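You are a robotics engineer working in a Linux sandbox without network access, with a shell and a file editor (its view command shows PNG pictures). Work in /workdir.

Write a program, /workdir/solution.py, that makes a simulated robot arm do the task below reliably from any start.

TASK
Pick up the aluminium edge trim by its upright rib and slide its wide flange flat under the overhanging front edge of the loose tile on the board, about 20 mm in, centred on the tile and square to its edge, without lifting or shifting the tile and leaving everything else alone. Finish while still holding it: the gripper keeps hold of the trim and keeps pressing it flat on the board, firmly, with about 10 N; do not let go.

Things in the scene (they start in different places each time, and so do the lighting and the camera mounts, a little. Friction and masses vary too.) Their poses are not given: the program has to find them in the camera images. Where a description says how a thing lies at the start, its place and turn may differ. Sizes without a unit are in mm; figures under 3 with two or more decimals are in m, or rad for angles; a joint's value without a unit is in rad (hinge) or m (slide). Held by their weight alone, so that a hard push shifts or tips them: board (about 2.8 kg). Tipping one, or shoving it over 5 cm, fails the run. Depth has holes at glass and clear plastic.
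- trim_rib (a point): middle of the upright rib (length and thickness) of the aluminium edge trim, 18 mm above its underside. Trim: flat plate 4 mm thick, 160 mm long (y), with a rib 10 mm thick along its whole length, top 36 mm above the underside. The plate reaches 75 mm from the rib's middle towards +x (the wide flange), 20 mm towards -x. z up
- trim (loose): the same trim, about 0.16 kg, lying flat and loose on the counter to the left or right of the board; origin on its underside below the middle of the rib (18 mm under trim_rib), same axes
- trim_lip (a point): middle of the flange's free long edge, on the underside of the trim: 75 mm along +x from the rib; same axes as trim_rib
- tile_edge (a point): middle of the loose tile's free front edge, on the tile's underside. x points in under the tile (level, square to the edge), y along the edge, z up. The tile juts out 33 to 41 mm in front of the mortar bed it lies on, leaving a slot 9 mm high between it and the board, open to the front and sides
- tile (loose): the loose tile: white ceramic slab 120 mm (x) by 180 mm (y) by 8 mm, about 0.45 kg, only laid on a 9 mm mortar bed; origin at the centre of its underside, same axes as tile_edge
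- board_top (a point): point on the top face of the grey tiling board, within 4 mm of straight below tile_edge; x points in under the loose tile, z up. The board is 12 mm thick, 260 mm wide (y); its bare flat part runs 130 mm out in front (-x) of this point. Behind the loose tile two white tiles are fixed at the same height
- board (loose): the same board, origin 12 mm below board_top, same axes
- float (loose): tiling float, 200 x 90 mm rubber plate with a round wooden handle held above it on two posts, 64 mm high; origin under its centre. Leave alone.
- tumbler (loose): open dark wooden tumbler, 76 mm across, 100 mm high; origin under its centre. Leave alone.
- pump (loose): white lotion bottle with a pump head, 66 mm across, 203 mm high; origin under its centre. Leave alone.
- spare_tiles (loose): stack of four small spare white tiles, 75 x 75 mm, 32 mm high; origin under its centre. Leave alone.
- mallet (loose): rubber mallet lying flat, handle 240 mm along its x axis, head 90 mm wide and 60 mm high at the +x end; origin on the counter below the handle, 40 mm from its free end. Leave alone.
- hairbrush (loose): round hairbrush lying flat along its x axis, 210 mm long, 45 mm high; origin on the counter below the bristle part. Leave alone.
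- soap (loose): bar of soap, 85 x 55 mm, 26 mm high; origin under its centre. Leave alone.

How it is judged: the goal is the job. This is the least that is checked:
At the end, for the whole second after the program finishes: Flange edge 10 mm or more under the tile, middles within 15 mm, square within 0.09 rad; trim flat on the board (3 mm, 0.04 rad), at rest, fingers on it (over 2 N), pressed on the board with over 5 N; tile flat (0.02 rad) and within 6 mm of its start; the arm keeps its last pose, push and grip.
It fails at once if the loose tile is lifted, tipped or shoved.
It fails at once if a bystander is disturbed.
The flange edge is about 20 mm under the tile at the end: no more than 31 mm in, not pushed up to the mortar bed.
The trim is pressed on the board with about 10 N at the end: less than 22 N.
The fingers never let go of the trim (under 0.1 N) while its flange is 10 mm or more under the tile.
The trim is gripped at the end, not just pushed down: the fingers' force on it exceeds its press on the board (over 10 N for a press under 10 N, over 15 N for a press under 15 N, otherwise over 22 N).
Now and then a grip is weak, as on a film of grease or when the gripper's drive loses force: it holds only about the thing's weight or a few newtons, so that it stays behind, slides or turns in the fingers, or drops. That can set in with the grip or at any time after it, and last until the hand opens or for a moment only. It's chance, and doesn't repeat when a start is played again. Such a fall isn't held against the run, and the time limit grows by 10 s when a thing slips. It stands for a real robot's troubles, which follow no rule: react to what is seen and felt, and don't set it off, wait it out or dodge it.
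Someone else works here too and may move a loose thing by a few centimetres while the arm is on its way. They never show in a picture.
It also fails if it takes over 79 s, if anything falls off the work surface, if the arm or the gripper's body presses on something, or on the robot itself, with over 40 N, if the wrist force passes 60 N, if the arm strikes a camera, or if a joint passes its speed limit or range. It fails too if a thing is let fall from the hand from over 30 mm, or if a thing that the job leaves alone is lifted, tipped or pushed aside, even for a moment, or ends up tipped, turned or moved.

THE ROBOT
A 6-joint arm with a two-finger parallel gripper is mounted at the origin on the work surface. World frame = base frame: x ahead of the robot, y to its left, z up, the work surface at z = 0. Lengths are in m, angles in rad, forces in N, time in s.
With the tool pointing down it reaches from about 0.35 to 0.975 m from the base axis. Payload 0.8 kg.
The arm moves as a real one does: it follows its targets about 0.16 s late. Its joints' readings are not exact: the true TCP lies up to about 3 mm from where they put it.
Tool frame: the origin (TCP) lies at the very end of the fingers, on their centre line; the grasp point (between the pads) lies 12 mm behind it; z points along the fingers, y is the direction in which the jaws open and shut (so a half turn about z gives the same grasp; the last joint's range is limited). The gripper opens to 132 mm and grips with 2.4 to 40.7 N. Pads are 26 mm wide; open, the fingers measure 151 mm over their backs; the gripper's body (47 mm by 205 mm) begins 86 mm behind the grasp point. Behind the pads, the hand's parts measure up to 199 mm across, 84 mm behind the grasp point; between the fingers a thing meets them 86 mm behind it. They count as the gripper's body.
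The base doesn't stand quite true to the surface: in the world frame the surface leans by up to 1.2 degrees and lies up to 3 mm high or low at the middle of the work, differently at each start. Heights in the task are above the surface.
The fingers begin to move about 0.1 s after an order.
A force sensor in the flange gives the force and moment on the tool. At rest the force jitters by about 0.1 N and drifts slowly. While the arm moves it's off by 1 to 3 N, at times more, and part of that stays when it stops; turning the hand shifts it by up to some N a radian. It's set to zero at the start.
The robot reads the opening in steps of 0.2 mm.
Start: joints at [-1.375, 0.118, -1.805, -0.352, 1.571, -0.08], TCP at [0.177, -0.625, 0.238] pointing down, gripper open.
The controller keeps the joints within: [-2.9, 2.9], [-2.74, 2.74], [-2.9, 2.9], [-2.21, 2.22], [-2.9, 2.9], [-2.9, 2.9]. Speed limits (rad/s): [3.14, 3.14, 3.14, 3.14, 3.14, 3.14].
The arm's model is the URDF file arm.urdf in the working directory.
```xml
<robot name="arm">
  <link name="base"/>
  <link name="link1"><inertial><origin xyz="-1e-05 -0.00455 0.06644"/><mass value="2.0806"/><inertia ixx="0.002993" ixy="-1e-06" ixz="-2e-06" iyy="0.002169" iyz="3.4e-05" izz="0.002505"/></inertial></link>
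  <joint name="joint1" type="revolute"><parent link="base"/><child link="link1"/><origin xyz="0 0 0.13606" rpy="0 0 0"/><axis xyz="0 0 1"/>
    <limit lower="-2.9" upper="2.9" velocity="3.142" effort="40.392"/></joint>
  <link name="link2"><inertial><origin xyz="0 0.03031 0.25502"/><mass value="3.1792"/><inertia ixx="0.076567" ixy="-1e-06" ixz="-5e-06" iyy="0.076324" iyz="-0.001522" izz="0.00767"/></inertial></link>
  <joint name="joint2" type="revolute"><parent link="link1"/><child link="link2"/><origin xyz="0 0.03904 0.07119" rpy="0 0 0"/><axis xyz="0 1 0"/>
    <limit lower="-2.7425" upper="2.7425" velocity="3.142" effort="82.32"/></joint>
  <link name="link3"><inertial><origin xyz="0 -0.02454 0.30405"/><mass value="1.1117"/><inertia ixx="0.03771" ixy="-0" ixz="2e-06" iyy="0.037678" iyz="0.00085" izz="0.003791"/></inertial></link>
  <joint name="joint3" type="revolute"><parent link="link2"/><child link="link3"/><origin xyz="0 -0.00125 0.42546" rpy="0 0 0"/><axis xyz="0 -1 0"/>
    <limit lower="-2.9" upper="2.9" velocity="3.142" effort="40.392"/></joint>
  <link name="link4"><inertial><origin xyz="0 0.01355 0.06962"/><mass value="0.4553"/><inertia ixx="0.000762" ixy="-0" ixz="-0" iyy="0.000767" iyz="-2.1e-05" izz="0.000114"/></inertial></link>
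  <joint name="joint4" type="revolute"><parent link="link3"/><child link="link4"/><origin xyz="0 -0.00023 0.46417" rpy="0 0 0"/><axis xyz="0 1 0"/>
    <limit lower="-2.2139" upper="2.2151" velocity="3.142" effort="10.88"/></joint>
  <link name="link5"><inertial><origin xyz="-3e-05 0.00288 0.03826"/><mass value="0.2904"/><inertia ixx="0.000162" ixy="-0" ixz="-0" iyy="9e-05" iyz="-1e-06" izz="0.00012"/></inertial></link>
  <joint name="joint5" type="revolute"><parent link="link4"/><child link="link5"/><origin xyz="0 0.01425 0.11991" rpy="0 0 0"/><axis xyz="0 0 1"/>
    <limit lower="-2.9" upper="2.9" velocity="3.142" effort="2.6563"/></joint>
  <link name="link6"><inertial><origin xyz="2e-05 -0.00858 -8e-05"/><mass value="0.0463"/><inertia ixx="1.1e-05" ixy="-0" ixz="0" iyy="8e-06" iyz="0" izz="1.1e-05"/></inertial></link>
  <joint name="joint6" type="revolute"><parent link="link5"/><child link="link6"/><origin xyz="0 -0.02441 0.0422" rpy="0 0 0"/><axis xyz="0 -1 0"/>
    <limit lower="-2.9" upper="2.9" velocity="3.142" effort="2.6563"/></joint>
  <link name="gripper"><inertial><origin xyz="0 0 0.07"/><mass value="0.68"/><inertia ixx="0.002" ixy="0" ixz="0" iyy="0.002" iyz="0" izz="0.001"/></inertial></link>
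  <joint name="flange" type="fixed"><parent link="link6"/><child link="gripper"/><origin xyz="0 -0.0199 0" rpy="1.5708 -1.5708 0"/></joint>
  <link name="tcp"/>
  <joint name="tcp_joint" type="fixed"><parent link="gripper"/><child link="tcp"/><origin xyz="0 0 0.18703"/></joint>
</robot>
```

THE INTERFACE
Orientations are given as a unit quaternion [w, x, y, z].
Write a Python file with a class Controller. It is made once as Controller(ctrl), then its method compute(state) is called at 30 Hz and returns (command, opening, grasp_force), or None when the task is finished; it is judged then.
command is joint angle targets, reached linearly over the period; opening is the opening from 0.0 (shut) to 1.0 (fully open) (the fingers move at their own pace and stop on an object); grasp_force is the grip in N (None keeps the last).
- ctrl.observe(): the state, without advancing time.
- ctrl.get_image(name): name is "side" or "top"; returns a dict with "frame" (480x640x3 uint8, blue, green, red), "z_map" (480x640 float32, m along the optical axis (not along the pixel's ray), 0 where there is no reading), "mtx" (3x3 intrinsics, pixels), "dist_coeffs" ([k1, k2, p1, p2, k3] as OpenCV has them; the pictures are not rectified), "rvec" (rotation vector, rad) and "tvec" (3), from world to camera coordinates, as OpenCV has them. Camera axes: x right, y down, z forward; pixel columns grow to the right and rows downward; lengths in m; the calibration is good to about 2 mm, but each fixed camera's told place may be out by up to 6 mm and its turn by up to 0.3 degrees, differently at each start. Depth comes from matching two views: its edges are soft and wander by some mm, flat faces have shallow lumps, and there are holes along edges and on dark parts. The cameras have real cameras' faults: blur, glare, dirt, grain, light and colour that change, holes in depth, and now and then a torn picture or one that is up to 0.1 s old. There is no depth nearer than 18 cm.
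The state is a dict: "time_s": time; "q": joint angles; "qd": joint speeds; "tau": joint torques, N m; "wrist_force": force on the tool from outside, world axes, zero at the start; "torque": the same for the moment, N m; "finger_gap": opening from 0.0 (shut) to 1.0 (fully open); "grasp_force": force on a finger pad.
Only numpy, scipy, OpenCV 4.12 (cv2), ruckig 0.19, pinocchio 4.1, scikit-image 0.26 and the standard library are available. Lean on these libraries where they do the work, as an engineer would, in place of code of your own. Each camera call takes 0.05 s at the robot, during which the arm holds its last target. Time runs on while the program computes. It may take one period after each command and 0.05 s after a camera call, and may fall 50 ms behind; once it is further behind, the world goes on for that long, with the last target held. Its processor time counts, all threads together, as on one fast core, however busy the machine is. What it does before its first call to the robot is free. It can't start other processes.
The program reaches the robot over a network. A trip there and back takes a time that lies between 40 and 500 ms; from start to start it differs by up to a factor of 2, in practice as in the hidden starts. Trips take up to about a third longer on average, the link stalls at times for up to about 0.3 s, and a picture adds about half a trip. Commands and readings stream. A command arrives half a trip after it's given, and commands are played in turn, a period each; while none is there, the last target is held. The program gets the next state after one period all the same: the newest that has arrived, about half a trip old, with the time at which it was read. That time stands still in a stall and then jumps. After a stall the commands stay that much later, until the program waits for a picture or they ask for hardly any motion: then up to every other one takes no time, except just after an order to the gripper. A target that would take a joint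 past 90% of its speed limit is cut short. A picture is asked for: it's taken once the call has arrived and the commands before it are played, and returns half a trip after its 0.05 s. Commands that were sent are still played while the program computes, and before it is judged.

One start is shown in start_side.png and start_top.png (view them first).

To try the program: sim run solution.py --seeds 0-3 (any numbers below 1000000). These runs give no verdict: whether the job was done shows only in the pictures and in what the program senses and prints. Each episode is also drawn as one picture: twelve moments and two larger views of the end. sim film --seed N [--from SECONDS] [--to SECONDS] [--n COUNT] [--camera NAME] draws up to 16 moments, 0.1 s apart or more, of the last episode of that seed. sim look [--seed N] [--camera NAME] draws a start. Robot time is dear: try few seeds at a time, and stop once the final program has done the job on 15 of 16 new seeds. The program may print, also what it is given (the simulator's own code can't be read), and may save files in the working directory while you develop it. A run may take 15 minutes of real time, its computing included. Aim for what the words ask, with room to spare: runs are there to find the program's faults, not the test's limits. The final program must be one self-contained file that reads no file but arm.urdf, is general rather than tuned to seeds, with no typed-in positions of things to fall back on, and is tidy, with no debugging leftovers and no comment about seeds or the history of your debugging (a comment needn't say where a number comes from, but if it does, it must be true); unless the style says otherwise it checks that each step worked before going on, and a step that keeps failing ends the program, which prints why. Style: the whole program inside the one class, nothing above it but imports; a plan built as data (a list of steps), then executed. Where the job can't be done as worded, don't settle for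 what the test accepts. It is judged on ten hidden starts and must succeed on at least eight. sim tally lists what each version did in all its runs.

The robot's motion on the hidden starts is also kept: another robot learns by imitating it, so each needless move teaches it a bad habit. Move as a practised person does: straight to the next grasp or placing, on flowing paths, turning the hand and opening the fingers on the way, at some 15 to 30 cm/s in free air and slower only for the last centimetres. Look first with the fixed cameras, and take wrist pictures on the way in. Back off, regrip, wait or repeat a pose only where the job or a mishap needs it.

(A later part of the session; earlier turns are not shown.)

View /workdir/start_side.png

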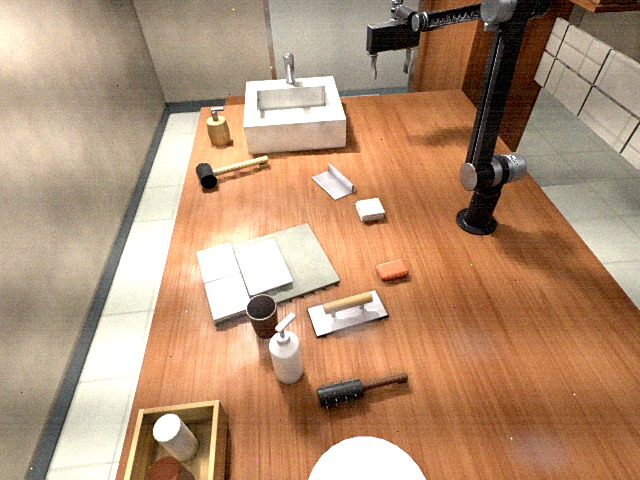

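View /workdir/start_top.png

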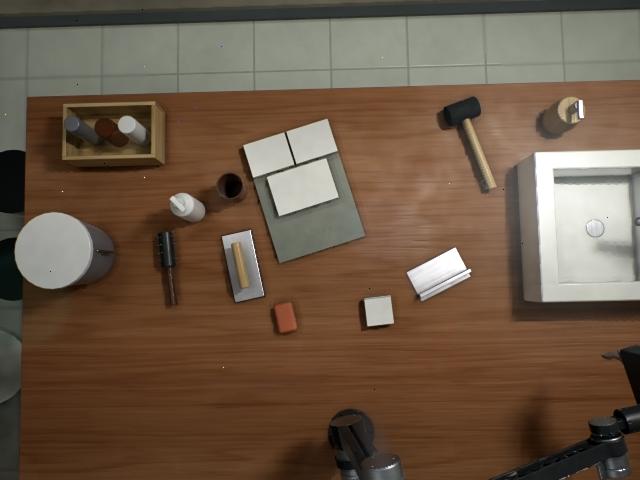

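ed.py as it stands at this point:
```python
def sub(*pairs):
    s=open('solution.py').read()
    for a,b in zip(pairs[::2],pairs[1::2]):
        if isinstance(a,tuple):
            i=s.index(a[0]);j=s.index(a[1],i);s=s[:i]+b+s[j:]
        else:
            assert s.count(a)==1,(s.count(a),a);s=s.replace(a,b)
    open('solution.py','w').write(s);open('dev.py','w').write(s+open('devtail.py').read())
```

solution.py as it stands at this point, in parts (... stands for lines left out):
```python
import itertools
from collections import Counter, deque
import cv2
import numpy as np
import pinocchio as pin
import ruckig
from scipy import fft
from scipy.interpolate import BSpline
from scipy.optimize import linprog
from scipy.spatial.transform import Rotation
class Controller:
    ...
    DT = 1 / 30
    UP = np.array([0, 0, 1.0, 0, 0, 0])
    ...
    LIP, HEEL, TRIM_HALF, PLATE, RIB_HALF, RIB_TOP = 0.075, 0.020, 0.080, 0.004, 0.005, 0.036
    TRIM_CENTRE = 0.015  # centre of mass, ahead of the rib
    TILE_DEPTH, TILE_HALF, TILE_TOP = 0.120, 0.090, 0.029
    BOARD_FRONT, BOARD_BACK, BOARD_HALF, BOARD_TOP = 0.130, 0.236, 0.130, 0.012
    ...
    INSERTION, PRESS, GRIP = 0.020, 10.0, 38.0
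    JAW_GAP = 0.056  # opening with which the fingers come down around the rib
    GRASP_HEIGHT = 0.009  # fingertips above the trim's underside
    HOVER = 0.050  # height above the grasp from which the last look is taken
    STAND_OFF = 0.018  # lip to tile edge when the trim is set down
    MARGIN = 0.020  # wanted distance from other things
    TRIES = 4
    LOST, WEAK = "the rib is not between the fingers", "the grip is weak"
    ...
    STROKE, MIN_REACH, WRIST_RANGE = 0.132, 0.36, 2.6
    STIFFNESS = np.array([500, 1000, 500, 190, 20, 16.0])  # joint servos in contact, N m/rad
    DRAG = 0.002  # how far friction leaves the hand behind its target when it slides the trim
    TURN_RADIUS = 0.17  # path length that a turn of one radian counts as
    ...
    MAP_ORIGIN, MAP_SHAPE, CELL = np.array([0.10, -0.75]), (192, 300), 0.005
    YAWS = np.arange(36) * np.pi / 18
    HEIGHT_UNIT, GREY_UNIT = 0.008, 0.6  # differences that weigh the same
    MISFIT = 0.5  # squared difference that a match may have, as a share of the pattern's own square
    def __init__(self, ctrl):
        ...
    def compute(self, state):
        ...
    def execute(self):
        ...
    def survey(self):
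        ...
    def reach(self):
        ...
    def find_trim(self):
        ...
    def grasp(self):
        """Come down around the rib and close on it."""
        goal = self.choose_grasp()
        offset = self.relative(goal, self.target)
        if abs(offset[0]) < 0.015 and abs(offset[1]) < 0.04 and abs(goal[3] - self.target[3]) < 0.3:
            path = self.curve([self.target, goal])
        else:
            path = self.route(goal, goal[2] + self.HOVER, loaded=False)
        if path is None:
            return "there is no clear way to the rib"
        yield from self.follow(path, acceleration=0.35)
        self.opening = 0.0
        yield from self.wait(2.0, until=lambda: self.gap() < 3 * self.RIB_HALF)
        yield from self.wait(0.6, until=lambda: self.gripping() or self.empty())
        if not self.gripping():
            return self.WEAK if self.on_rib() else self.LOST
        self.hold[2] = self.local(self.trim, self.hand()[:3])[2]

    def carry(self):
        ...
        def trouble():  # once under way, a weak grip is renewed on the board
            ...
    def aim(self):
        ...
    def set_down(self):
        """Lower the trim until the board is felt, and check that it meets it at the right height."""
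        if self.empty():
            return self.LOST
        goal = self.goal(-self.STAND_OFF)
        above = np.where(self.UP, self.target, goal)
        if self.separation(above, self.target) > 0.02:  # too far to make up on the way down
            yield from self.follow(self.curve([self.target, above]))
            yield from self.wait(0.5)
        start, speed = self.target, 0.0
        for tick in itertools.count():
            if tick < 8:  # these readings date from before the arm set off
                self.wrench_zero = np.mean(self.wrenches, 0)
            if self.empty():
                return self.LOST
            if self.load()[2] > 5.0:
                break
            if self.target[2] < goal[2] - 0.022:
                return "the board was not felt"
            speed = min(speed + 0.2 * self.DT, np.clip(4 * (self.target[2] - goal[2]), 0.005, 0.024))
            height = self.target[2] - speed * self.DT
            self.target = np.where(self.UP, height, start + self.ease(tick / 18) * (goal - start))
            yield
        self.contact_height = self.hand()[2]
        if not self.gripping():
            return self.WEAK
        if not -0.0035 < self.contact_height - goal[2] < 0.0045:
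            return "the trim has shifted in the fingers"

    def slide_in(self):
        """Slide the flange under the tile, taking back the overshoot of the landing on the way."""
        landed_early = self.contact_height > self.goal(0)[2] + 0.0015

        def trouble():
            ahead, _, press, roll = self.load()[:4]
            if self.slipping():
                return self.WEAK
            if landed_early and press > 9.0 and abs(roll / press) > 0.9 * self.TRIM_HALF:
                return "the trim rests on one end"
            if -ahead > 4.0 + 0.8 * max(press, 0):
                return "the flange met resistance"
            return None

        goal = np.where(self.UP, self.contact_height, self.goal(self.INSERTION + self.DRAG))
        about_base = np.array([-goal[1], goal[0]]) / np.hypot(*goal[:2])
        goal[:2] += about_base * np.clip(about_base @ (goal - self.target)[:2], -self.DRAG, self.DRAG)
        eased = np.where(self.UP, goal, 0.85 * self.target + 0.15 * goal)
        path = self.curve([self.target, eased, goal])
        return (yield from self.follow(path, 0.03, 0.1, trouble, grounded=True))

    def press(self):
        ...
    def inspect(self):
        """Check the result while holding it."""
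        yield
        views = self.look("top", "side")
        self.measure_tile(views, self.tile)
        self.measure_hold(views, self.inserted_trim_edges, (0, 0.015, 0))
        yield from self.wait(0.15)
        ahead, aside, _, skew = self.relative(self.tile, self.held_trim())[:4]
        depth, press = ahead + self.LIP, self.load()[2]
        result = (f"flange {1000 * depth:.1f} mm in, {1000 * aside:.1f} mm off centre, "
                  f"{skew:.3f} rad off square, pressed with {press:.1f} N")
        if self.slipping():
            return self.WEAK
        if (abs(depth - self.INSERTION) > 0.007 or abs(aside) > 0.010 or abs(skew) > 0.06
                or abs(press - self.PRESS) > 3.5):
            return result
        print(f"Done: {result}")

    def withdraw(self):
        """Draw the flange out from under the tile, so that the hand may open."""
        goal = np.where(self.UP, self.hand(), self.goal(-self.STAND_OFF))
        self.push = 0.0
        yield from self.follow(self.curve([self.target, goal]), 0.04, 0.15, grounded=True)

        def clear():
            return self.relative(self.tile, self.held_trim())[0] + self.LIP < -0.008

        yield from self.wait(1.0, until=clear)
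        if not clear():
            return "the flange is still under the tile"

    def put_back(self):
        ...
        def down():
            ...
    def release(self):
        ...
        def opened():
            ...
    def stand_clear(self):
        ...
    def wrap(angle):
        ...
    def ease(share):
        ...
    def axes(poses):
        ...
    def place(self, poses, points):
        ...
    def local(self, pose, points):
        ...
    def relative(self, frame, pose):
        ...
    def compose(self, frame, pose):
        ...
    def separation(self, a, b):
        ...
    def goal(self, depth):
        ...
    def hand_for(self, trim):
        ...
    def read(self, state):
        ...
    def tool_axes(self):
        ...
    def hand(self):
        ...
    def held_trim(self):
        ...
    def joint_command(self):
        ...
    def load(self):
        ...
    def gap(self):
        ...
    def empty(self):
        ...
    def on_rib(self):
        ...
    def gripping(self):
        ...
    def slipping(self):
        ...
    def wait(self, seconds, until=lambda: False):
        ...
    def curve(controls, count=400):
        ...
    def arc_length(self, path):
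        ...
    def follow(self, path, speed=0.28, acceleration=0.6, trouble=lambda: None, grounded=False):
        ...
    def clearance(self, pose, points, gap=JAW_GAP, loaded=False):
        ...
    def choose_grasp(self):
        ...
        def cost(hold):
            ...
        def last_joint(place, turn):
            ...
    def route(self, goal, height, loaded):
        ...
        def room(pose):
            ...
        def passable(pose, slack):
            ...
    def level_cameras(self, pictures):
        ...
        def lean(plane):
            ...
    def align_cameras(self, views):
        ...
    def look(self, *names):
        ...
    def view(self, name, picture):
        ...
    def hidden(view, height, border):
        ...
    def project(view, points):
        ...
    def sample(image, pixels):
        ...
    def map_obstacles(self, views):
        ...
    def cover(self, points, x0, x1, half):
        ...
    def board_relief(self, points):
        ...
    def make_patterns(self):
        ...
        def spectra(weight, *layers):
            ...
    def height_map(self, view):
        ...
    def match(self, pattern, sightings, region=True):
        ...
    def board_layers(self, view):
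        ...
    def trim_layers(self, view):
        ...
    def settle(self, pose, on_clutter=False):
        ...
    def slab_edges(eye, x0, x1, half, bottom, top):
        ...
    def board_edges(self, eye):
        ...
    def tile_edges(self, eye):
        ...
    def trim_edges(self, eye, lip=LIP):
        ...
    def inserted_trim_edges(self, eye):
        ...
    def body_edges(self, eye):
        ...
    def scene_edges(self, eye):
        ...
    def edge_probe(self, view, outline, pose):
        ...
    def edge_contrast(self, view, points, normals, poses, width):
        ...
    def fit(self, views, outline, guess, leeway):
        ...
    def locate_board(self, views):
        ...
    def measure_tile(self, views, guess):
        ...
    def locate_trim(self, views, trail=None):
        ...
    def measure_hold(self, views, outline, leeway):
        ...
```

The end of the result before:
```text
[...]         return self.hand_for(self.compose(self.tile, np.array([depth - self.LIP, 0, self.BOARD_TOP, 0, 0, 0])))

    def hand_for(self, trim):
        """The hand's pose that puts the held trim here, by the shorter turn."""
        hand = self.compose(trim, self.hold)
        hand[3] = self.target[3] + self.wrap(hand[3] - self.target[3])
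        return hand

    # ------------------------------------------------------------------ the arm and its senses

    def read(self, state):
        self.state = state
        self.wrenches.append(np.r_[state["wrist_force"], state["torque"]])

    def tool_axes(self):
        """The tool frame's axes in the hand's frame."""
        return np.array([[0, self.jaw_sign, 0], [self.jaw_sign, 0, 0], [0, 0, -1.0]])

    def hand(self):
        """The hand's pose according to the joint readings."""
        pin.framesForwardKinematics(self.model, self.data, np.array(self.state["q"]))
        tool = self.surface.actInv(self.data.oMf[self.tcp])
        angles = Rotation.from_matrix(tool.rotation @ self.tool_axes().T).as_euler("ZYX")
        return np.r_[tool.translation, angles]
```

```bash
cd /workdir; cat > lat.py <<'E'
import pickle,glob,numpy as np
from solution import Controller
np.set_printoptions(precision=1,suppress=True)
c=Controller(None)
for f in sorted(glob.glob('log/r1*'))+sorted(glob.glob('log/r886*')):
    D=pickle.load(open(f,'rb'));I=D['I']
    if I[-1][0]!='inspect':continue
    c.level_cameras({n:p for _,n,p,_ in I[:2]})
    for n in D['cams']: c.cameras[n].update(D['cams'][n])
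    tile=[x for x in D['F'] if x[2]=='tile_edges'][-1][3][0];o=[]
    for P,name in((I[-4:-2],'trim_edges'),(I[-2:],'inserted_trim_edges')):
        g=[x for x in D['F'] if x[2]==name][-1][3][0];r=[c.relative(tile,g)[1]]
        for x in P:
            V=[c.view(x[1],x[2])];t=c.fit(V,c.tile_edges,tile,(.003,.006,0))[0];r.append(c.relative(t,c.fit(V,getattr(c,name),g,(0,.009,0))[0])[1])
        o.append(np.array(r)*1e3)
    print(f,'aim joint/top/side',o[0],'end',o[1],'kin',[n for n in D['notes'] if 'rel' in n[:6]][-2].split('[')[1].split()[1])
E
python3 lat.py
```

```text
log/r15687616.pkl aim joint/top/side [ 2.9  4.1 -0.6] end [-0.3  1.4 -4.4] kin 0.002
log/r15689149.pkl aim joint/top/side [3.3 3.3 2.8] end [ -3.2  -2.5 -15.2] kin -0.0044
log/r15695952.pkl aim joint/top/side [2.5 2.  4.2] end [4.3 4.3 2.3] kin 0.0013
log/r16426726.pkl aim joint/top/side [-0.5 -0.3 -4.9] end [ 3.3 -3.1 -4.1] kin -0.0017
log/r16461431.pkl aim joint/top/side [-2.3 -0.9 -7.7] end [-0.2  1.  -4.4] kin 0.0011
log/r16485500.pkl aim joint/top/side [-0.5  0.  -1.2] end [-1.5 -0.3 -5.2] kin -0.002
log/r16516705.pkl aim joint/top/side [-0.5  1.2 -2.4] end [-2.9 -1.7 -5.7] kin -0.0029
log/r16540601.pkl aim joint/top/side [-0.4 -0.4 -2. ] end [3.  3.5 0.5] kin 0.0042
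log/r16951745.pkl aim joint/top/side [5.8 6.3 4.6] end [ 5.9 -0.7  5.4] kin 0.0031
log/r16954751.pkl aim joint/top/side [2.5 3.  1.8] end [-5.  -4.5 -4.3] kin -0.003
log/r16977090.pkl aim joint/top/side [6.1 6.1 6.1] end [6.1 6.6 3.5] kin 0.0071
log/r88651800.pkl aim joint/top/side [ 0.2 -0.  -1.7] end [-1.2 -0.2 -2.2] kin 0.0002
log/r88652538.pkl aim joint/top/side [ 0.1 -1.1  1.3] end [ 8.7  9.4 15.9] kin 0.0054
log/r88653085.pkl aim joint/top/side [-3.2 -3.8 -0.7] end [2.6 4.3 6.9] kin 0.0013
log/r88662270.pkl aim joint/top/side [-1.8 -0.6 -5.3] end [1.6 1.1 1.4] kin -0.0002
log/r88665041.pkl aim joint/top/side [ 0.6  0.6 -1.7] end [-4.1 -2.4 -5.9] kin -0.0041
log/r88665644.pkl aim joint/top/side [-4.9 -4.2 -6.7] end [-1.1  0.3 -4.8] kin -0.0023
```

```bash
cd /workdir; python3 - <<'E'
from ed import sub
sub('''        offset = self.relative(goal, self.target)
        if abs(offset[0]) < 0.015 and abs(offset[1]) < 0.04 and abs(goal[3] - self.target[3]) < 0.3:
''','''        across, along, _ = np.abs(self.local(goal, self.target[:3]))
        if across < 0.015 and along < 0.04 and np.abs(goal - self.target)[3:].max() < 0.15:
''',
'''        self.measure_tile(views, self.tile)
''','''        tile_before = self.tile
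        self.measure_tile(views, tile_before)
''',
('        ahead, aside, _, skew =','    def withdraw'),'''        ahead, aside, _, skew, pitch, roll = self.relative(self.tile, self.held_trim())
        depth, tilt, press = ahead + self.LIP, np.hypot(pitch, roll), self.load()[2]
        result = (f"flange {1000 * depth:.1f} mm in, {1000 * aside:.1f} mm off centre, skew {skew:.3f} rad, "
                  f"tilt {tilt:.3f} rad, press {press:.1f} N, "
                  f"tile moved {1000 * self.separation(tile_before, self.tile):.1f} mm")
        if self.slipping():
            return self.WEAK
        errors = np.abs([depth - self.INSERTION, aside, skew, tilt, press - self.PRESS])
        if (errors > [0.007, 0.011, 0.06, 0.03, 3.5]).any():
            return result
        print(f"Done: {result}")

''',
'# these readings date from before the arm set off','# the late readings still show the arm almost at rest',
'''        goal = np.where(self.UP, self.contact_height, self.goal(self.INSERTION + self.DRAG))
''','''        # Aim past the goal by the drag, both inwards and the way the base joint turns.
        goal = np.where(self.UP, self.contact_height, self.goal(self.INSERTION + self.DRAG))
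''')
E
sed -n '402,$p' solution.py; awk 'length>120' solution.py; sim run solution.py --seeds 100-107 | sed 's/peaks (forces.*limit)://' | tee fin1.txt
```

```text
        angles = Rotation.from_matrix(tool.rotation @ self.tool_axes().T).as_euler("ZYX")
        return np.r_[tool.translation, angles]

    def held_trim(self):
        trim = self.hand()
        trim[3:] -= self.hold[3:]
        trim[:3] -= self.axes(trim) @ self.hold[:3]
        return trim

    def joint_command(self):
        """Joint angles for the target pose, plus the servo deflections that produce the push."""
        if self.target is None:
            return self.q
        wanted = self.surface * pin.SE3(self.axes(self.target) @ self.tool_axes(), self.target[:3])
        for _ in range(3):
            jacobian = pin.computeFrameJacobian(self.model, self.data, self.q, self.tcp)
            pin.framesForwardKinematics(self.model, self.data, self.q)
            error = pin.log(self.data.oMf[self.tcp].actInv(wanted)).vector
            self.q = self.q + np.linalg.solve(jacobian, error)
        force = wanted.rotation.T @ (-self.push * self.surface.rotation[:, 2])
        moment = np.cross([0, self.jaw_sign * self.TRIM_CENTRE, 0], force)
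        return self.q + jacobian.T @ np.r_[force, moment] / self.STIFFNESS

    def load(self):
        """Force and moment on the held trim, in its own frame."""
        wrench = np.mean(self.wrenches, 0) - self.wrench_zero
        trim = self.held_trim()
        force, moment = wrench.reshape(2, 3) @ self.surface.rotation @ self.axes(trim)
        flange = self.surface.actInv(self.data.oMf[self.model.getFrameId("gripper")].translation)
        return np.r_[force, moment + np.cross(self.local(trim, flange), force)]

    def gap(self):
        return self.state["finger_gap"] * self.STROKE

    def empty(self):
        return self.gap() < self.RIB_HALF

    def on_rib(self):
        return abs(self.gap() - 2 * self.RIB_HALF) < 0.004

    def gripping(self):
        return self.on_rib() and self.state["grasp_force"] > 0.9 * self.GRIP

    def slipping(self):
        """Whether the grip has faded, or the fingers are sinking down the rib of the landed trim."""
        return not self.gripping() or self.hand()[2] < self.contact_height - 0.002

    # ------------------------------------------------------------------ motion

    def wait(self, seconds, until=lambda: False):
        for _ in range(round(seconds / self.DT)):
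            if until():
                return
            yield

    @staticmethod
    def curve(controls, count=400):
        """Poses along a smooth curve from the first control pose to the last."""
        degree = min(3, len(controls) - 1)
        knots = np.pad(np.linspace(0, 1, len(controls) - degree + 1), degree, "edge")
        return BSpline(knots, np.array(controls), degree)(np.linspace(0, 1, count))

    def arc_length(self, path):
        steps = np.diff(path, axis=0) * np.repeat([1, self.TURN_RADIUS], 3)
        return np.r_[0, np.cumsum(np.linalg.norm(steps, axis=1))]

    def follow(self, path, speed=0.28, acceleration=0.6, trouble=lambda: None, grounded=False):
        """Run along a path. If trouble() reports anything, brake and return it.

        A grounded hand is never sent higher than it is, so that it cannot lift the flange.
        """
        arc = self.arc_length(path)
        timer, now, then = ruckig.Ruckig(1, self.DT), ruckig.InputParameter(1), ruckig.OutputParameter(1)
        now.current_position, now.target_position = [0.0], [arc[-1]]
        now.max_velocity, now.max_acceleration, now.max_jerk = [speed], [acceleration], [6 * acceleration]
        result, problem = ruckig.Result.Working, None
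        while result == ruckig.Result.Working:
            problem = problem or trouble()
            if problem:
                now.control_interface = ruckig.ControlInterface.Velocity
            result = timer.update(now, then)
            then.pass_to_input(now)
            self.target = np.array([np.interp(then.new_position[0], arc, column) for column in path.T])
            if grounded:
                self.target[2] = min(self.target[2], self.hand()[2])
            yield
        return problem

    def clearance(self, pose, points, gap=JAW_GAP, loaded=False):
        """Distance from the hand, and the trim if held, to whatever stands up to each point."""
        boxes = [(pose, 0, gap / 2 + 0.012, 0.014, 0), (pose, 0, 0.103, 0.024, 0.094)]
        if loaded:
            trim = pose - np.r_[0, 0, 0, self.hold[3:]]
            trim[:3] -= self.axes(trim) @ self.hold[:3]
            boxes.append((trim, (self.LIP - self.HEEL) / 2, (self.LIP + self.HEEL) / 2, self.TRIM_HALF, 0))
        distances = []
        for frame, middle, half_x, half_y, bottom in boxes:
            x, y, z = self.local(frame, points).T
            outside = np.maximum([np.abs(x - middle) - half_x, np.abs(y) - half_y, bottom - z], 0)
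            distances.append(np.linalg.norm(outside, axis=0))
        return np.min(distances, 0)

    def choose_grasp(self):
        """The hand's pose on the rib: central and upright, unless a tall neighbour is in the way."""
        near = self.obstacles[np.linalg.norm(self.obstacles[:, :2] - self.trim[:2], axis=1) < 0.25]
        near = near[near[:, 2] > 0.05]

        def cost(hold):
            room = self.clearance(self.compose(self.trim, hold), near).min(initial=self.MARGIN)
            return (hold[1] / 0.04) ** 2 + (hold[5] / 0.4) ** 2 - 400 * room

        self.hold = min((np.array([0, shift, self.GRASP_HEIGHT + 0.01 * abs(lean), 0, 0, lean])
                         for shift in np.linspace(-0.04, 0.04, 9) for lean in np.linspace(-0.4, 0.4, 9)), key=cost)
        goal = self.compose(self.trim, self.hold)

        # A half turn gives the same grasp: take the least turn that keeps the last joint in range.
        def last_joint(place, turn):
            swing = np.arctan2(place[1], place[0]) - np.arctan2(self.target[1], self.target[0])
            return abs(self.q[5] + swing - turn)

        onward = self.wrap(self.tile[3] - goal[3])
        turns = self.wrap(goal[3] - self.target[3]) + np.pi * np.arange(-2, 3)
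        turn = min(turns, key=lambda t: (max(last_joint(goal, t), last_joint(self.tile, t + onward),
                                             self.WRIST_RANGE), abs(t)))
        if np.cos(self.target[3] + turn - goal[3]) < 0:
            self.jaw_sign *= -1
            self.target = self.target * [1, 1, 1, 1, -1, -1] + [0, 0, 0, np.pi, 0, 0]
        goal[3] = self.target[3] + turn
        return goal

    def route(self, goal, height, loaded):
        """The shortest of a family of arcs to the goal that keeps clear of everything, or None."""
        start = self.target
        shares = np.array([0, 0, 0.25, 0.5, 0.75, 1, 1])
        timings = (shares, [0, 0, 0, 0.3, 0.7, 1, 1], [0, 0, 0.3, 0.7, 1, 1, 1])
        sideways = np.cross([0, 0, 1], goal[:3] - start[:3])
        arcs = []
        for rise, bow, timing in itertools.product(
                (0, 0.015, 0.035, 0.06, 0.1, 0.15, 0.2), (0, 0.07, -0.07, 0.15, -0.15, 0.25, -0.25), timings):
            controls = start + np.outer(shares, goal - start)
            controls[:, :3] += np.outer(4 * shares * (1 - shares), bow * sideways)
            controls[:, 3:] = start[3:] + np.outer(timing, goal[3:] - start[3:])
            controls[1:-1, 2] = height + rise + (1 - shares[1:-1]) * max(start[2] - height - rise, 0)
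            arcs.append((controls, self.curve(controls, 40)))
        arcs.sort(key=lambda arc: self.arc_length(arc[1])[-1])

        rim = [np.linspace(a, b, 25) for a, b in self.board_edges(np.array([0, 0, 1]))]
        points = np.vstack([self.obstacles, self.place(self.board, np.vstack(rim))])
        gap = 2 * self.RIB_HALF if loaded else self.JAW_GAP

        def room(pose):
            near = (np.abs(points[:, :2] - pose[:2]).max(1) < 0.18) & (points[:, 2] > pose[2] - 0.05)
            return self.clearance(pose, points[near], gap, loaded).min(initial=self.MARGIN)

        # Close to either end, no more room is asked for than there is at that end.
        ends = [(end, room(end)) for end in (start, goal)]
        least_reach = min(self.MIN_REACH, np.hypot(*start[:2]), np.hypot(*goal[:2])) - 0.005

        def passable(pose, slack):
            wanted = min(space + 0.15 * np.linalg.norm(pose[:3] - end[:3]) for end, space in ends)
            return room(pose) >= min(wanted, self.MARGIN) - slack

        for slack, (controls, poses) in itertools.product((0.003, 0.010), arcs):
            if np.hypot(*poses[:, :2].T).min() > least_reach and all(passable(p, slack) for p in poses):
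                return self.curve(controls)
        return None

    # ------------------------------------------------------------------ cameras

    def level_cameras(self, pictures):
        """Fit the counter's plane in each picture and express both cameras relative to it."""
        def lean(plane):
            return Rotation.from_rotvec([plane[1], -plane[0], 0]).as_matrix()

        middle = np.array([0.55, 0.0])  # of the arm's working area
        self.cameras, planes = {}, []
        for name, picture in pictures.items():
            mtx, dist = np.asarray(picture["mtx"], float), np.ravel(picture["dist_coeffs"]).astype(float)
            rot = cv2.Rodrigues(np.asarray(picture["rvec"], float))[0].T
            eye = -rot @ np.ravel(picture["tvec"])
            shape = picture["z_map"].shape
            pixels = np.dstack(np.indices(shape, np.float32)[::-1])
            rays = cv2.undistortPoints(pixels.reshape(-1, 1, 2), mtx, dist).reshape(pixels.shape)
            rays = np.dstack([rays, np.ones(shape, np.float32)])
            points = (rays * picture["z_map"][..., None])[::3, ::3].reshape(-1, 3) @ rot.T + eye
            points = points[(np.abs(points - [*middle, 0]) < [0.55, 0.7, 0.03]).all(1)]
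            terms = np.c_[points[:, :2] - middle, np.ones(len(points))]
            keep = np.ones(len(points), bool)
            for limit in (0.012, 0.008, 0.006, 0.006, 0.006):
                plane = np.linalg.lstsq(terms[keep], points[keep, 2], rcond=None)[0]
                keep = np.abs(points[:, 2] - terms @ plane) < limit
            planes.append(plane)
            self.cameras[name] = dict(mtx=mtx, dist=dist, rot=rot, eye=eye, rays=rays)
        mean = np.mean(planes, 0)
        level = np.clip(0.4 * mean[2], -0.002, 0.002)  # the cameras' heights are less sure than the counter's
        self.surface = pin.SE3(lean(mean), np.array([0, 0, level - mean[:2] @ middle]))
        for camera, plane in zip(self.cameras.values(), planes):
            height = lean(plane)[:, 2] @ (camera["eye"] - [*middle, plane[2]])
            camera["rot"] = lean(plane).T @ camera["rot"]
            camera["eye"] = np.r_[self.surface.actInv(camera["eye"])[:2], height]

    def align_cameras(self, views):
        """Move both cameras so that they see the scene in the same place, halfway between."""
        from_top = self.board
        from_side, support = self.fit(views[1:], self.scene_edges, from_top, (0.024, 0.024, 0.012))
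        if support < 0.3:
            return False
        self.board = (from_top + from_side) / 2
        self.tile = self.compose(self.board, self.relative(from_top, self.tile))
        for view, camera, seen in zip(views, self.cameras.values(), (from_top, from_side)):
            turn = self.axes(self.board - seen)
            shift = self.board[:3] - turn @ seen[:3]
            camera.update(rot=turn @ camera["rot"], eye=turn @ camera["eye"] + shift)
            view.update(camera, points=cv2.transform(view["points"], np.c_[turn, shift]))
        return True

    def look(self, *names):
        views = [self.view(name, self.ctrl.get_image(name)) for name in names]
        self.wrenches.clear()
        self.read(self.ctrl.observe())
        return views

    def view(self, name, picture):
        camera = self.cameras[name]
        depth = cv2.medianBlur(picture["z_map"], 3)
        points = cv2.transform(camera["rays"] * depth[..., None], np.c_[camera["rot"], camera["eye"]])
        colour = cv2.GaussianBlur(picture["frame"].astype(np.float32), (0, 0), 0.7)
        return dict(camera, depth=depth, points=points, colour=colour)

    @staticmethod
    def hidden(view, height, border):
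        """Pixels on or near things that stand above this height or give no depth."""
        high = np.uint8((view["points"][..., 2] > height) | (view["depth"] == 0))
        return cv2.dilate(cv2.erode(high, np.ones((3, 3))), np.ones((2 * border + 3,) * 2))

    @staticmethod
    def project(view, points):
        """Pixels of a 2-D array of points; cv2.projectPoints is too slow for so many."""
        to_camera = np.c_[view["rot"].T, -view["eye"] @ view["rot"]]
        x, y, z = cv2.split(cv2.transform(points.astype(np.float32), to_camera))
        x, y = x / z, y / z
        k1, k2, p1, p2, k3 = view["dist"].tolist()
        (fx, _, cx), (_, fy, cy) = view["mtx"][:2].tolist()
        r = x * x + y * y
        gain = 1 + r * (k1 + r * (k2 + r * k3)) + 2 * (p1 * y + p2 * x)
        return cv2.merge([fx * (gain * x + p2 * r) + cx, fy * (gain * y + p1 * r) + cy])

    @staticmethod
    def sample(image, pixels):
        return cv2.remap(image, pixels, None, cv2.INTER_LINEAR, borderMode=cv2.BORDER_REPLICATE)

    def map_obstacles(self, views):
        """Update the points that stand above the counter, leaving out the robot and the trim."""
        hand = self.hand()
        joints = [self.surface.actInv(joint.translation) for joint in self.data.oMi]
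        for view in views:
            depth, points = view["depth"], view["points"]
            if len(self.obstacles):
                nearest = self.sample(cv2.erode(depth, np.ones((7, 7))), self.project(view, self.obstacles[None]))
                seen_through = nearest[0] > (self.obstacles - view["eye"]) @ view["rot"][:, 2] + 0.015
                self.obstacles = self.obstacles[~seen_through]
            raised = (depth > 0) & (cv2.inRange(points, (0.1, -0.9, 0.021), (1.05, 0.9, 1.0)) > 0)
            found = points[raised]
            on_robot = self.clearance(hand, found, self.gap()) < 0.02
            for a, b in zip(joints, joints[1:]):
                share = np.clip((found - a) @ (b - a) / ((b - a) @ (b - a)), 0, 1)
                on_robot |= np.linalg.norm(found - a - np.outer(share, b - a), axis=1) < 0.085
            robot = np.zeros(depth.shape, np.uint8)
            robot[raised] = on_robot
            solid = cv2.morphologyEx(depth, cv2.MORPH_GRADIENT, np.ones((3, 3))) < 0.03
            found = np.vstack([self.obstacles, points[raised & solid & (cv2.dilate(robot, np.ones((13, 13))) == 0)]])
            x, y, z = self.local(self.trim, found).T
            found = found[(x < -self.HEEL) | (x > self.LIP) | (np.abs(y) > self.TRIM_HALF + 0.015) | (z > 0.05)]
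            voxels = np.rint(found / 0.007) @ [1e6, 1e3, 1]
            self.obstacles = found[np.unique(voxels, return_index=True)[1]]

    # ------------------------------------------------------------------ finding things roughly

    def cover(self, points, x0, x1, half):
< truncated lines 280-294 >
...*layers):
            weight = weight / sum((weight * p * p).sum() for p in layers)
            kernels = [weight * term for p in layers for term in (1, -2 * p, (1 - self.MISFIT) * p * p)]
            return np.conj(fft.rfft2(fft.ifftshift(np.float32(kernels), axes=(1, 2))))

        trim, board = [], []
        middle = self.cells[self.MAP_SHAPE[0] // 2, self.MAP_SHAPE[1] // 2]
        for yaw in self.YAWS:
            cells = self.local(np.r_[middle, yaw, 0, 0], self.cells)
            plate = self.cover(cells, -self.HEEL, self.LIP, self.TRIM_HALF)
            rib = cv2.GaussianBlur(self.cover(cells, -self.RIB_HALF, self.RIB_HALF, self.TRIM_HALF), (0, 0), 1.2)
            weight = self.cover(cells, -self.HEEL - 0.012, self.LIP + 0.012, self.TRIM_HALF + 0.012) + 3 * rib
            relief = self.PLATE * plate + (self.RIB_TOP - self.PLATE) * rib
            trim.append(spectra(weight, relief / self.HEIGHT_UNIT, plate / self.GREY_UNIT))
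            weight = self.cover(cells, -self.BOARD_FRONT - 0.015, self.BOARD_BACK + 0.03, self.BOARD_HALF + 0.015)
            board.append(spectra(weight, self.board_relief(cells) / self.HEIGHT_UNIT))
        return np.array(trim), np.array(board)

    def height_map(self, view):
        """Height of the low things on the grid, and where it is known."""
        points = view["points"][(self.hidden(view, 0.07, 3) == 0) & (np.abs(view["points"][..., 2]) < 0.07)]
        index = np.rint((points[:, :2] - self.MAP_ORIGIN) / self.CELL).astype(int)
        inside = ((index >= 0) & (index < self.MAP_SHAPE)).all(1)
        index = np.ravel_multi_index(index[inside].T, self.MAP_SHAPE)
        sums = (np.bincount(index, values, np.prod(self.MAP_SHAPE)) for values in (points[inside, 2], None))
        total, count = (cv2.GaussianBlur(np.float32(s).reshape(self.MAP_SHAPE), (0, 0), 0.7) for s in sums)
        return total / np.maximum(count, 1e-3), count > 0.15

    def match(self, pattern, sightings, region=True):
        """The pose at which a pattern best fits what the cameras see, or None.

        Each camera's sighting is a list of layers: values on the grid, and where they are known.
        """
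        terms = sum(np.float32([known * term for values, known in layers for term in (values ** 2, values, 1)])
                    for layers in sightings)
        excess = region * fft.irfft2(np.einsum("aijk,ijk->ajk", pattern, fft.rfft2(terms)))
        turn, i, j = np.unravel_index(excess.argmin(), excess.shape)
        return np.r_[self.cells[i, j], self.YAWS[turn], 0, 0] if excess.min() < -0.05 else None

    def board_layers(self, view):
        """The board shows by its stepped shape, except where the held trim hides it."""
        height, known = self.height_map(view)
        if self.opening == 0:
            cells = self.local(self.held_trim(), self.cells)
            known &= self.cover(cells, -self.HEEL - 0.02, self.LIP + 0.015, self.TRIM_HALF + 0.02) == 0
        return [(height / self.HEIGHT_UNIT, known)]

    def trim_layers(self, view):
        """The trim shows as a thin ridge on a plate that is as grey as the board, unlike the counter."""
        height, known = self.height_map(view)
        ground = cv2.GaussianBlur(self.board_relief(self.local(self.board, self.cells)), (0, 0), 1.0)
        pixels = self.project(view, self.cells + [0, 0, self.PLATE])
        blue, _, red = cv2.split(self.sample(view["colour"], pixels))
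        warmth = (red - blue) / (red + blue + 10)
        in_view = self.sample(self.hidden(view, 0.07, 2), pixels) == 0
        counter = in_view & (ground < 0.001)
        wood, board = np.median(warmth[counter & known]), np.median(warmth[ground > 0.01])
        grey = np.clip(1.5 * (wood - warmth) / max(wood - board, 0.02) - 0.2, 0, 1)
        floor = self.sample(view["points"], pixels)[..., 2] < -0.05
        relief = np.float32(np.where(known, height - ground, 0))
        base = cv2.morphologyEx(relief, cv2.MORPH_OPEN, cv2.getStructuringElement(cv2.MORPH_ELLIPSE, (11, 11)))
        relief -= np.maximum(base - self.PLATE, 0)  # a dropped trim may rest on something
        return [(relief / self.HEIGHT_UNIT, known), (grey * ~floor / self.GREY_UNIT, counter)]

    def settle(self, pose, on_clutter=False):
        """The trim's pose at rest here: on the counter, the board and, if asked, other low things."""
        level = pose * [1, 1, 0, 1, 0, 0]
        feet = np.array(list(itertools.product(np.linspace(-self.HEEL, self.LIP, 11)[1:-1],
                                               np.linspace(-self.TRIM_HALF, self.TRIM_HALF, 17)[1:-1], [0])))
        feet[:, 2] = self.board_relief(self.local(self.board, self.place(level, feet)))
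        if on_clutter:
            points = self.local(level, self.obstacles[self.obstacles[:, 2] < 0.045])
            under = self.cover(points, 0.005 - self.HEEL, self.LIP - 0.005, self.TRIM_HALF - 0.005) == 1
            feet = np.vstack([feet, points[under] - [0, 0, 0.003]])  # the highest points are partly noise
        z, slope_x, slope_y = linprog([1, self.TRIM_CENTRE, 0], -np.c_[np.ones(len(feet)), feet[:, :2]],
                                      -feet[:, 2], bounds=(None, None)).x
        return level + [0, 0, z, 0, -np.arctan(slope_x), np.arctan(slope_y)]

    # ------------------------------------------------------------------ measuring things exactly

    @staticmethod
    def slab_edges(eye, x0, x1, half, bottom, top):
        """A slab's outline (two sides, x0 end, x1 end): the lower edge of a face the eye can see."""
        sides = ((-half, bottom if eye[1] < -half else top), (half, bottom if eye[1] > half else top))
        ends = ((x0, bottom if eye[0] < x0 else top), (x1, bottom if eye[0] > x1 else top))
        return [((x0, y, z), (x1, y, z)) for y, z in sides] + [((x, -half, z), (x, half, z)) for x, z in ends]

    def board_edges(self, eye):
        return self.slab_edges(eye, -self.BOARD_FRONT, self.TILE_DEPTH, self.BOARD_HALF, 0, self.BOARD_TOP)[:3]

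    def tile_edges(self, eye):
        return self.slab_edges(eye, 0, self.TILE_DEPTH, self.TILE_HALF, self.TILE_TOP, self.TILE_TOP)

    def trim_edges(self, eye, lip=LIP):
        rib = self.slab_edges(eye, -self.RIB_HALF, self.RIB_HALF, self.TRIM_HALF, self.RIB_TOP, self.RIB_TOP)
        plate = self.slab_edges(eye, -self.HEEL, lip, self.TRIM_HALF, 0.001, self.PLATE)
        if eye[0] / eye[2] > 0.35:  # the rib hides the heel
            del plate[2]
        return rib + plate

    def inserted_trim_edges(self, eye):
        return self.trim_edges(eye, self.LIP - self.INSERTION - 0.008)[:-1]

    def body_edges(self, eye):
        half_x, half_y, bottom, top = 0.101, 0.022, 0.105, 0.184  # as it appears, with its rounded edges
        uprights = [((x, y, bottom), (x, y, top)) for x in (-half_x, half_x) for y in (-half_y, half_y)
                    if (eye[0] / x > 1) != (eye[1] / y > 1) and np.hypot(*eye[:2]) > 0.5 * eye[2]]
        return self.slab_edges(eye, -half_x, half_x, half_y, bottom, top) + uprights

    def scene_edges(self, eye):
        """Board, tile and trim together, in the board's frame."""
        edges = self.board_edges(eye)
        for pose, outline in ((self.tile, self.tile_edges), (self.trim, self.trim_edges)):
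            if pose is not None:
                pose = self.relative(self.board, pose)
                edges += [self.place(pose, edge) for edge in outline(self.local(pose, eye))]
        return edges

    def edge_probe(self, view, outline, pose):
        """The pieces of an outline that nothing hides, as five points each, and their image normals."""
        pieces = []
        for a, b in np.array(outline(self.local(pose, view["eye"]))):
            count = 5 * max(1, round(np.linalg.norm(b - a) / 0.022))
            pieces.append(a + np.outer(np.arange(count) + 0.5, b - a) / count)
        points = np.vstack(pieces)
        pixels = self.project(view, self.place(pose, points).reshape(-1, 5, 3))
        visible = np.ones(len(pixels), bool)
        if outline != self.body_edges:
            visible = ~self.sample(self.hidden(view, pose[2] + 0.055, 2), pixels).any(1)
        along = (pixels[:, -1] - pixels[:, 0])[visible]
        normals = along[:, ::-1] * np.float32([1, -1]) / np.linalg.norm(along, axis=1, keepdims=True)
        return points[np.repeat(visible, 5)], np.repeat(normals, 5, 0)

    def edge_contrast(self, view, points, normals, poses, width):
        """The jump in colour across each piece of outline, for each pose."""
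        pixels = self.project(view, self.place(poses, points))
        jump = self.sample(view["colour"], pixels + width * normals)
        jump -= self.sample(view["colour"], pixels - width * normals)
        jump = cv2.resize(jump, (len(points) // 5, len(poses)), interpolation=cv2.INTER_AREA)
        light_and_hue = np.array([[1 / 3, 1 / 3, 1 / 3], [-1, 0, 1], [-0.5, 1, -0.5]])
        return np.linalg.norm(cv2.transform(jump, light_and_hue), axis=2)

    def fit(self, views, outline, guess, leeway):
        """Move an outline onto the pictures' edges, within a leeway in its own x, y and yaw.

        Returns its pose and how well the edges support it, from 0 to 1.
        """
        probes = [(view, *self.edge_probe(view, outline, guess)) for view in views]
        probes = [probe for probe in probes if len(probe[1]) >= 40]
        if not probes:
            return guess, 0.0
        pose, limits = guess, np.array([leeway[0], leeway[1], 0, leeway[2], 0, 0])
        heading = self.axes(guess * [1, 1, 1, 1, 0, 0])
        for step, width in ((0.003, 1.3), (0.0012, 0.8), (0.0005, 0.8)):
            pitches = step * np.array([1, 1, 1, 10, 1, 1])
            counts = np.rint(limits / pitches).astype(int)
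            offsets = (np.indices(2 * counts + 1).reshape(6, -1).T - counts) * pitches
            poses = pose + np.c_[offsets[:, :3] @ heading.T, offsets[:, 3:]]
            contrasts = [self.edge_contrast(*probe, poses, width) for probe in probes]
            best = np.log1p(np.hstack(contrasts) / 8).sum(1).argmax()
            pose, limits = poses[best], np.minimum(limits, 0.7 * pitches)
        supports = [np.mean(contrast[best] / (contrast[best] + 12)) for contrast in contrasts]
        return pose, 0.8 * max(supports) + 0.2 * min(supports)  # glare may blind one camera

    def locate_board(self, views):
        """Measure board and tile. Returns whether they were found."""
        spot = self.match(self.board_pattern, map(self.board_layers, views))
        fits = [self.fit(views, self.board_edges, guess, leeway)
                for guess, leeway in ((spot, (0.015, 0.018, 0.12)), (self.board, (0.003, 0.003, 0.012)))
                if guess is not None]
        board, support = max(fits, key=lambda fit: fit[1], default=(None, 0))
        if support < 0.5:
            return False
        self.board = board
        self.measure_tile(views, board)
        return True

    def measure_tile(self, views, guess):
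        """Refine a close guess of the tile's pose, unless glare has washed out its edges."""
        tile, support = self.fit(views, self.tile_edges, guess, (0.006, 0.006, 0.06))
        self.tile = tile if support > 0.35 else guess

    def locate_trim(self, views, trail=None):
        """The pose of the trim where it lies, or None. Given a trail of poses, look only near that."""
        region = True
        if trail is not None:
            near = np.linalg.norm(self.cells[..., None, :2] - trail[:, :2], axis=3).min(2) < 0.085
            turned = np.abs(self.wrap(self.YAWS[:, None] - trail[:, 3])).min(1) < 1.0
            region = turned[:, None, None] & near
        spot = self.match(self.trim_pattern, map(self.trim_layers, views), region)
        if spot is None:
            return None
        fits = []
        for on_clutter in (False, True):
            guess = self.settle(spot, on_clutter)
            if not on_clutter or not np.allclose(guess, self.settle(spot), atol=0.002):
                pose, _ = self.fit(views, self.trim_edges, guess, (0.012, 0.021, 0.18))
                fits.append(self.fit(views, self.trim_edges, self.settle(pose, on_clutter), (0.003, 0.003, 0.012)))
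        pose, support = max(fits, key=lambda fit: fit[1])
        return pose if support > 0.45 else None

    def measure_hold(self, views, outline, leeway):
        """Update where the trim sits relative to the hand, if its edges can be made out."""
        seen, support = self.fit(views, outline, self.held_trim(), leeway)
        if support > 0.35:
            self.hold[:2] = self.relative(seen, self.hand())[:2]
seed 100: ran (16.86 s, 0.67 s of it while the program computed)
   {'wrist_N': 13.26, 'joint_speed': 0.51}
  printed:
    Done: flange 20.1 mm in, 3.0 mm off centre, skew 0.006 rad, tilt 0.004 rad, press 10.6 N, tile moved 0.0 mm
seed 101: ran (18.17 s, 0.58 s of it while the program computed)
   {'wrist_N': 15.51, 'joint_speed': 0.51}
  printed:
    Done: flange 20.4 mm in, 2.1 mm off centre, skew 0.001 rad, tilt 0.006 rad, press 10.2 N, tile moved 0.0 mm
seed 102: ran (19.9 s, 0.68 s of it while the program computed)
   {'wrist_N': 13.61, 'joint_speed': 0.34}; upsets: ['trim was moved 26 mm at 4.9 s']
  printed:
    Done: flange 20.6 mm in, -3.7 mm off centre, skew 0.001 rad, tilt 0.006 rad, press 9.5 N, tile moved 0.5 mm
seed 103: ran (26.72 s, 0.77 s of it while the program computed)
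   {'wrist_N': 13.79, 'joint_speed': 0.39}; upsets: ['trim was moved 18 mm at 5.7 s']
  printed:
    Done: flange 21.2 mm in, -2.1 mm off centre, skew -0.005 rad, tilt 0.003 rad, press 10.0 N, tile moved 0.5 mm
seed 104: ran (16.57 s, 0.57 s of it while the program computed)
   {'wrist_N': 11.52, 'joint_speed': 0.44}
  printed:
    Done: flange 21.2 mm in, -1.1 mm off centre, skew 0.002 rad, tilt 0.004 rad, press 8.8 N, tile moved 0.5 mm
seed 105: ran (18.9 s, 0.71 s of it while the program computed)
   {'wrist_N': 13.44, 'joint_speed': 0.29}; upsets: ['trim was moved 29 mm at 4.8 s']
  printed:
    Done: flange 19.8 mm in, -3.3 mm off centre, skew 0.001 rad, tilt 0.006 rad, press 9.9 N, tile moved 0.7 mm
seed 106: ran (16.12 s, 0.55 s of it while the program computed)
   {'wrist_N': 13.43, 'joint_speed': 0.37}
  printed:
    Done: flange 20.2 mm in, -1.2 mm off centre, skew -0.001 rad, tilt 0.004 rad, press 10.9 N, tile moved 0.5 mm
seed 107: ran (16.78 s, 0.5 s of it while the program computed)
   {'wrist_N': 12.41, 'joint_speed': 0.37}
  printed:
    Done: flange 20.9 mm in, 1.8 mm off centre, skew 0.006 rad, tilt 0.004 rad, press 10.3 N, tile moved 0.0 mm
seed 100 drawn, picture: /workdir/pics/film_51_100.png
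seed 101 drawn, picture: /workdir/pics/film_51_101.png
seed 102 drawn, picture: /workdir/pics/film_51_102.png
seed 103 drawn, picture: /workdir/pics/film_51_103.png
seed 104 drawn, picture: /workdir/pics/film_51_104.png
seed 105 drawn, picture: /workdir/pics/film_51_105.png
seed 106 drawn, picture: /workdir/pics/film_51_106.png
seed 107 drawn, picture: /workdir/pics/film_51_107.png
8 run
```

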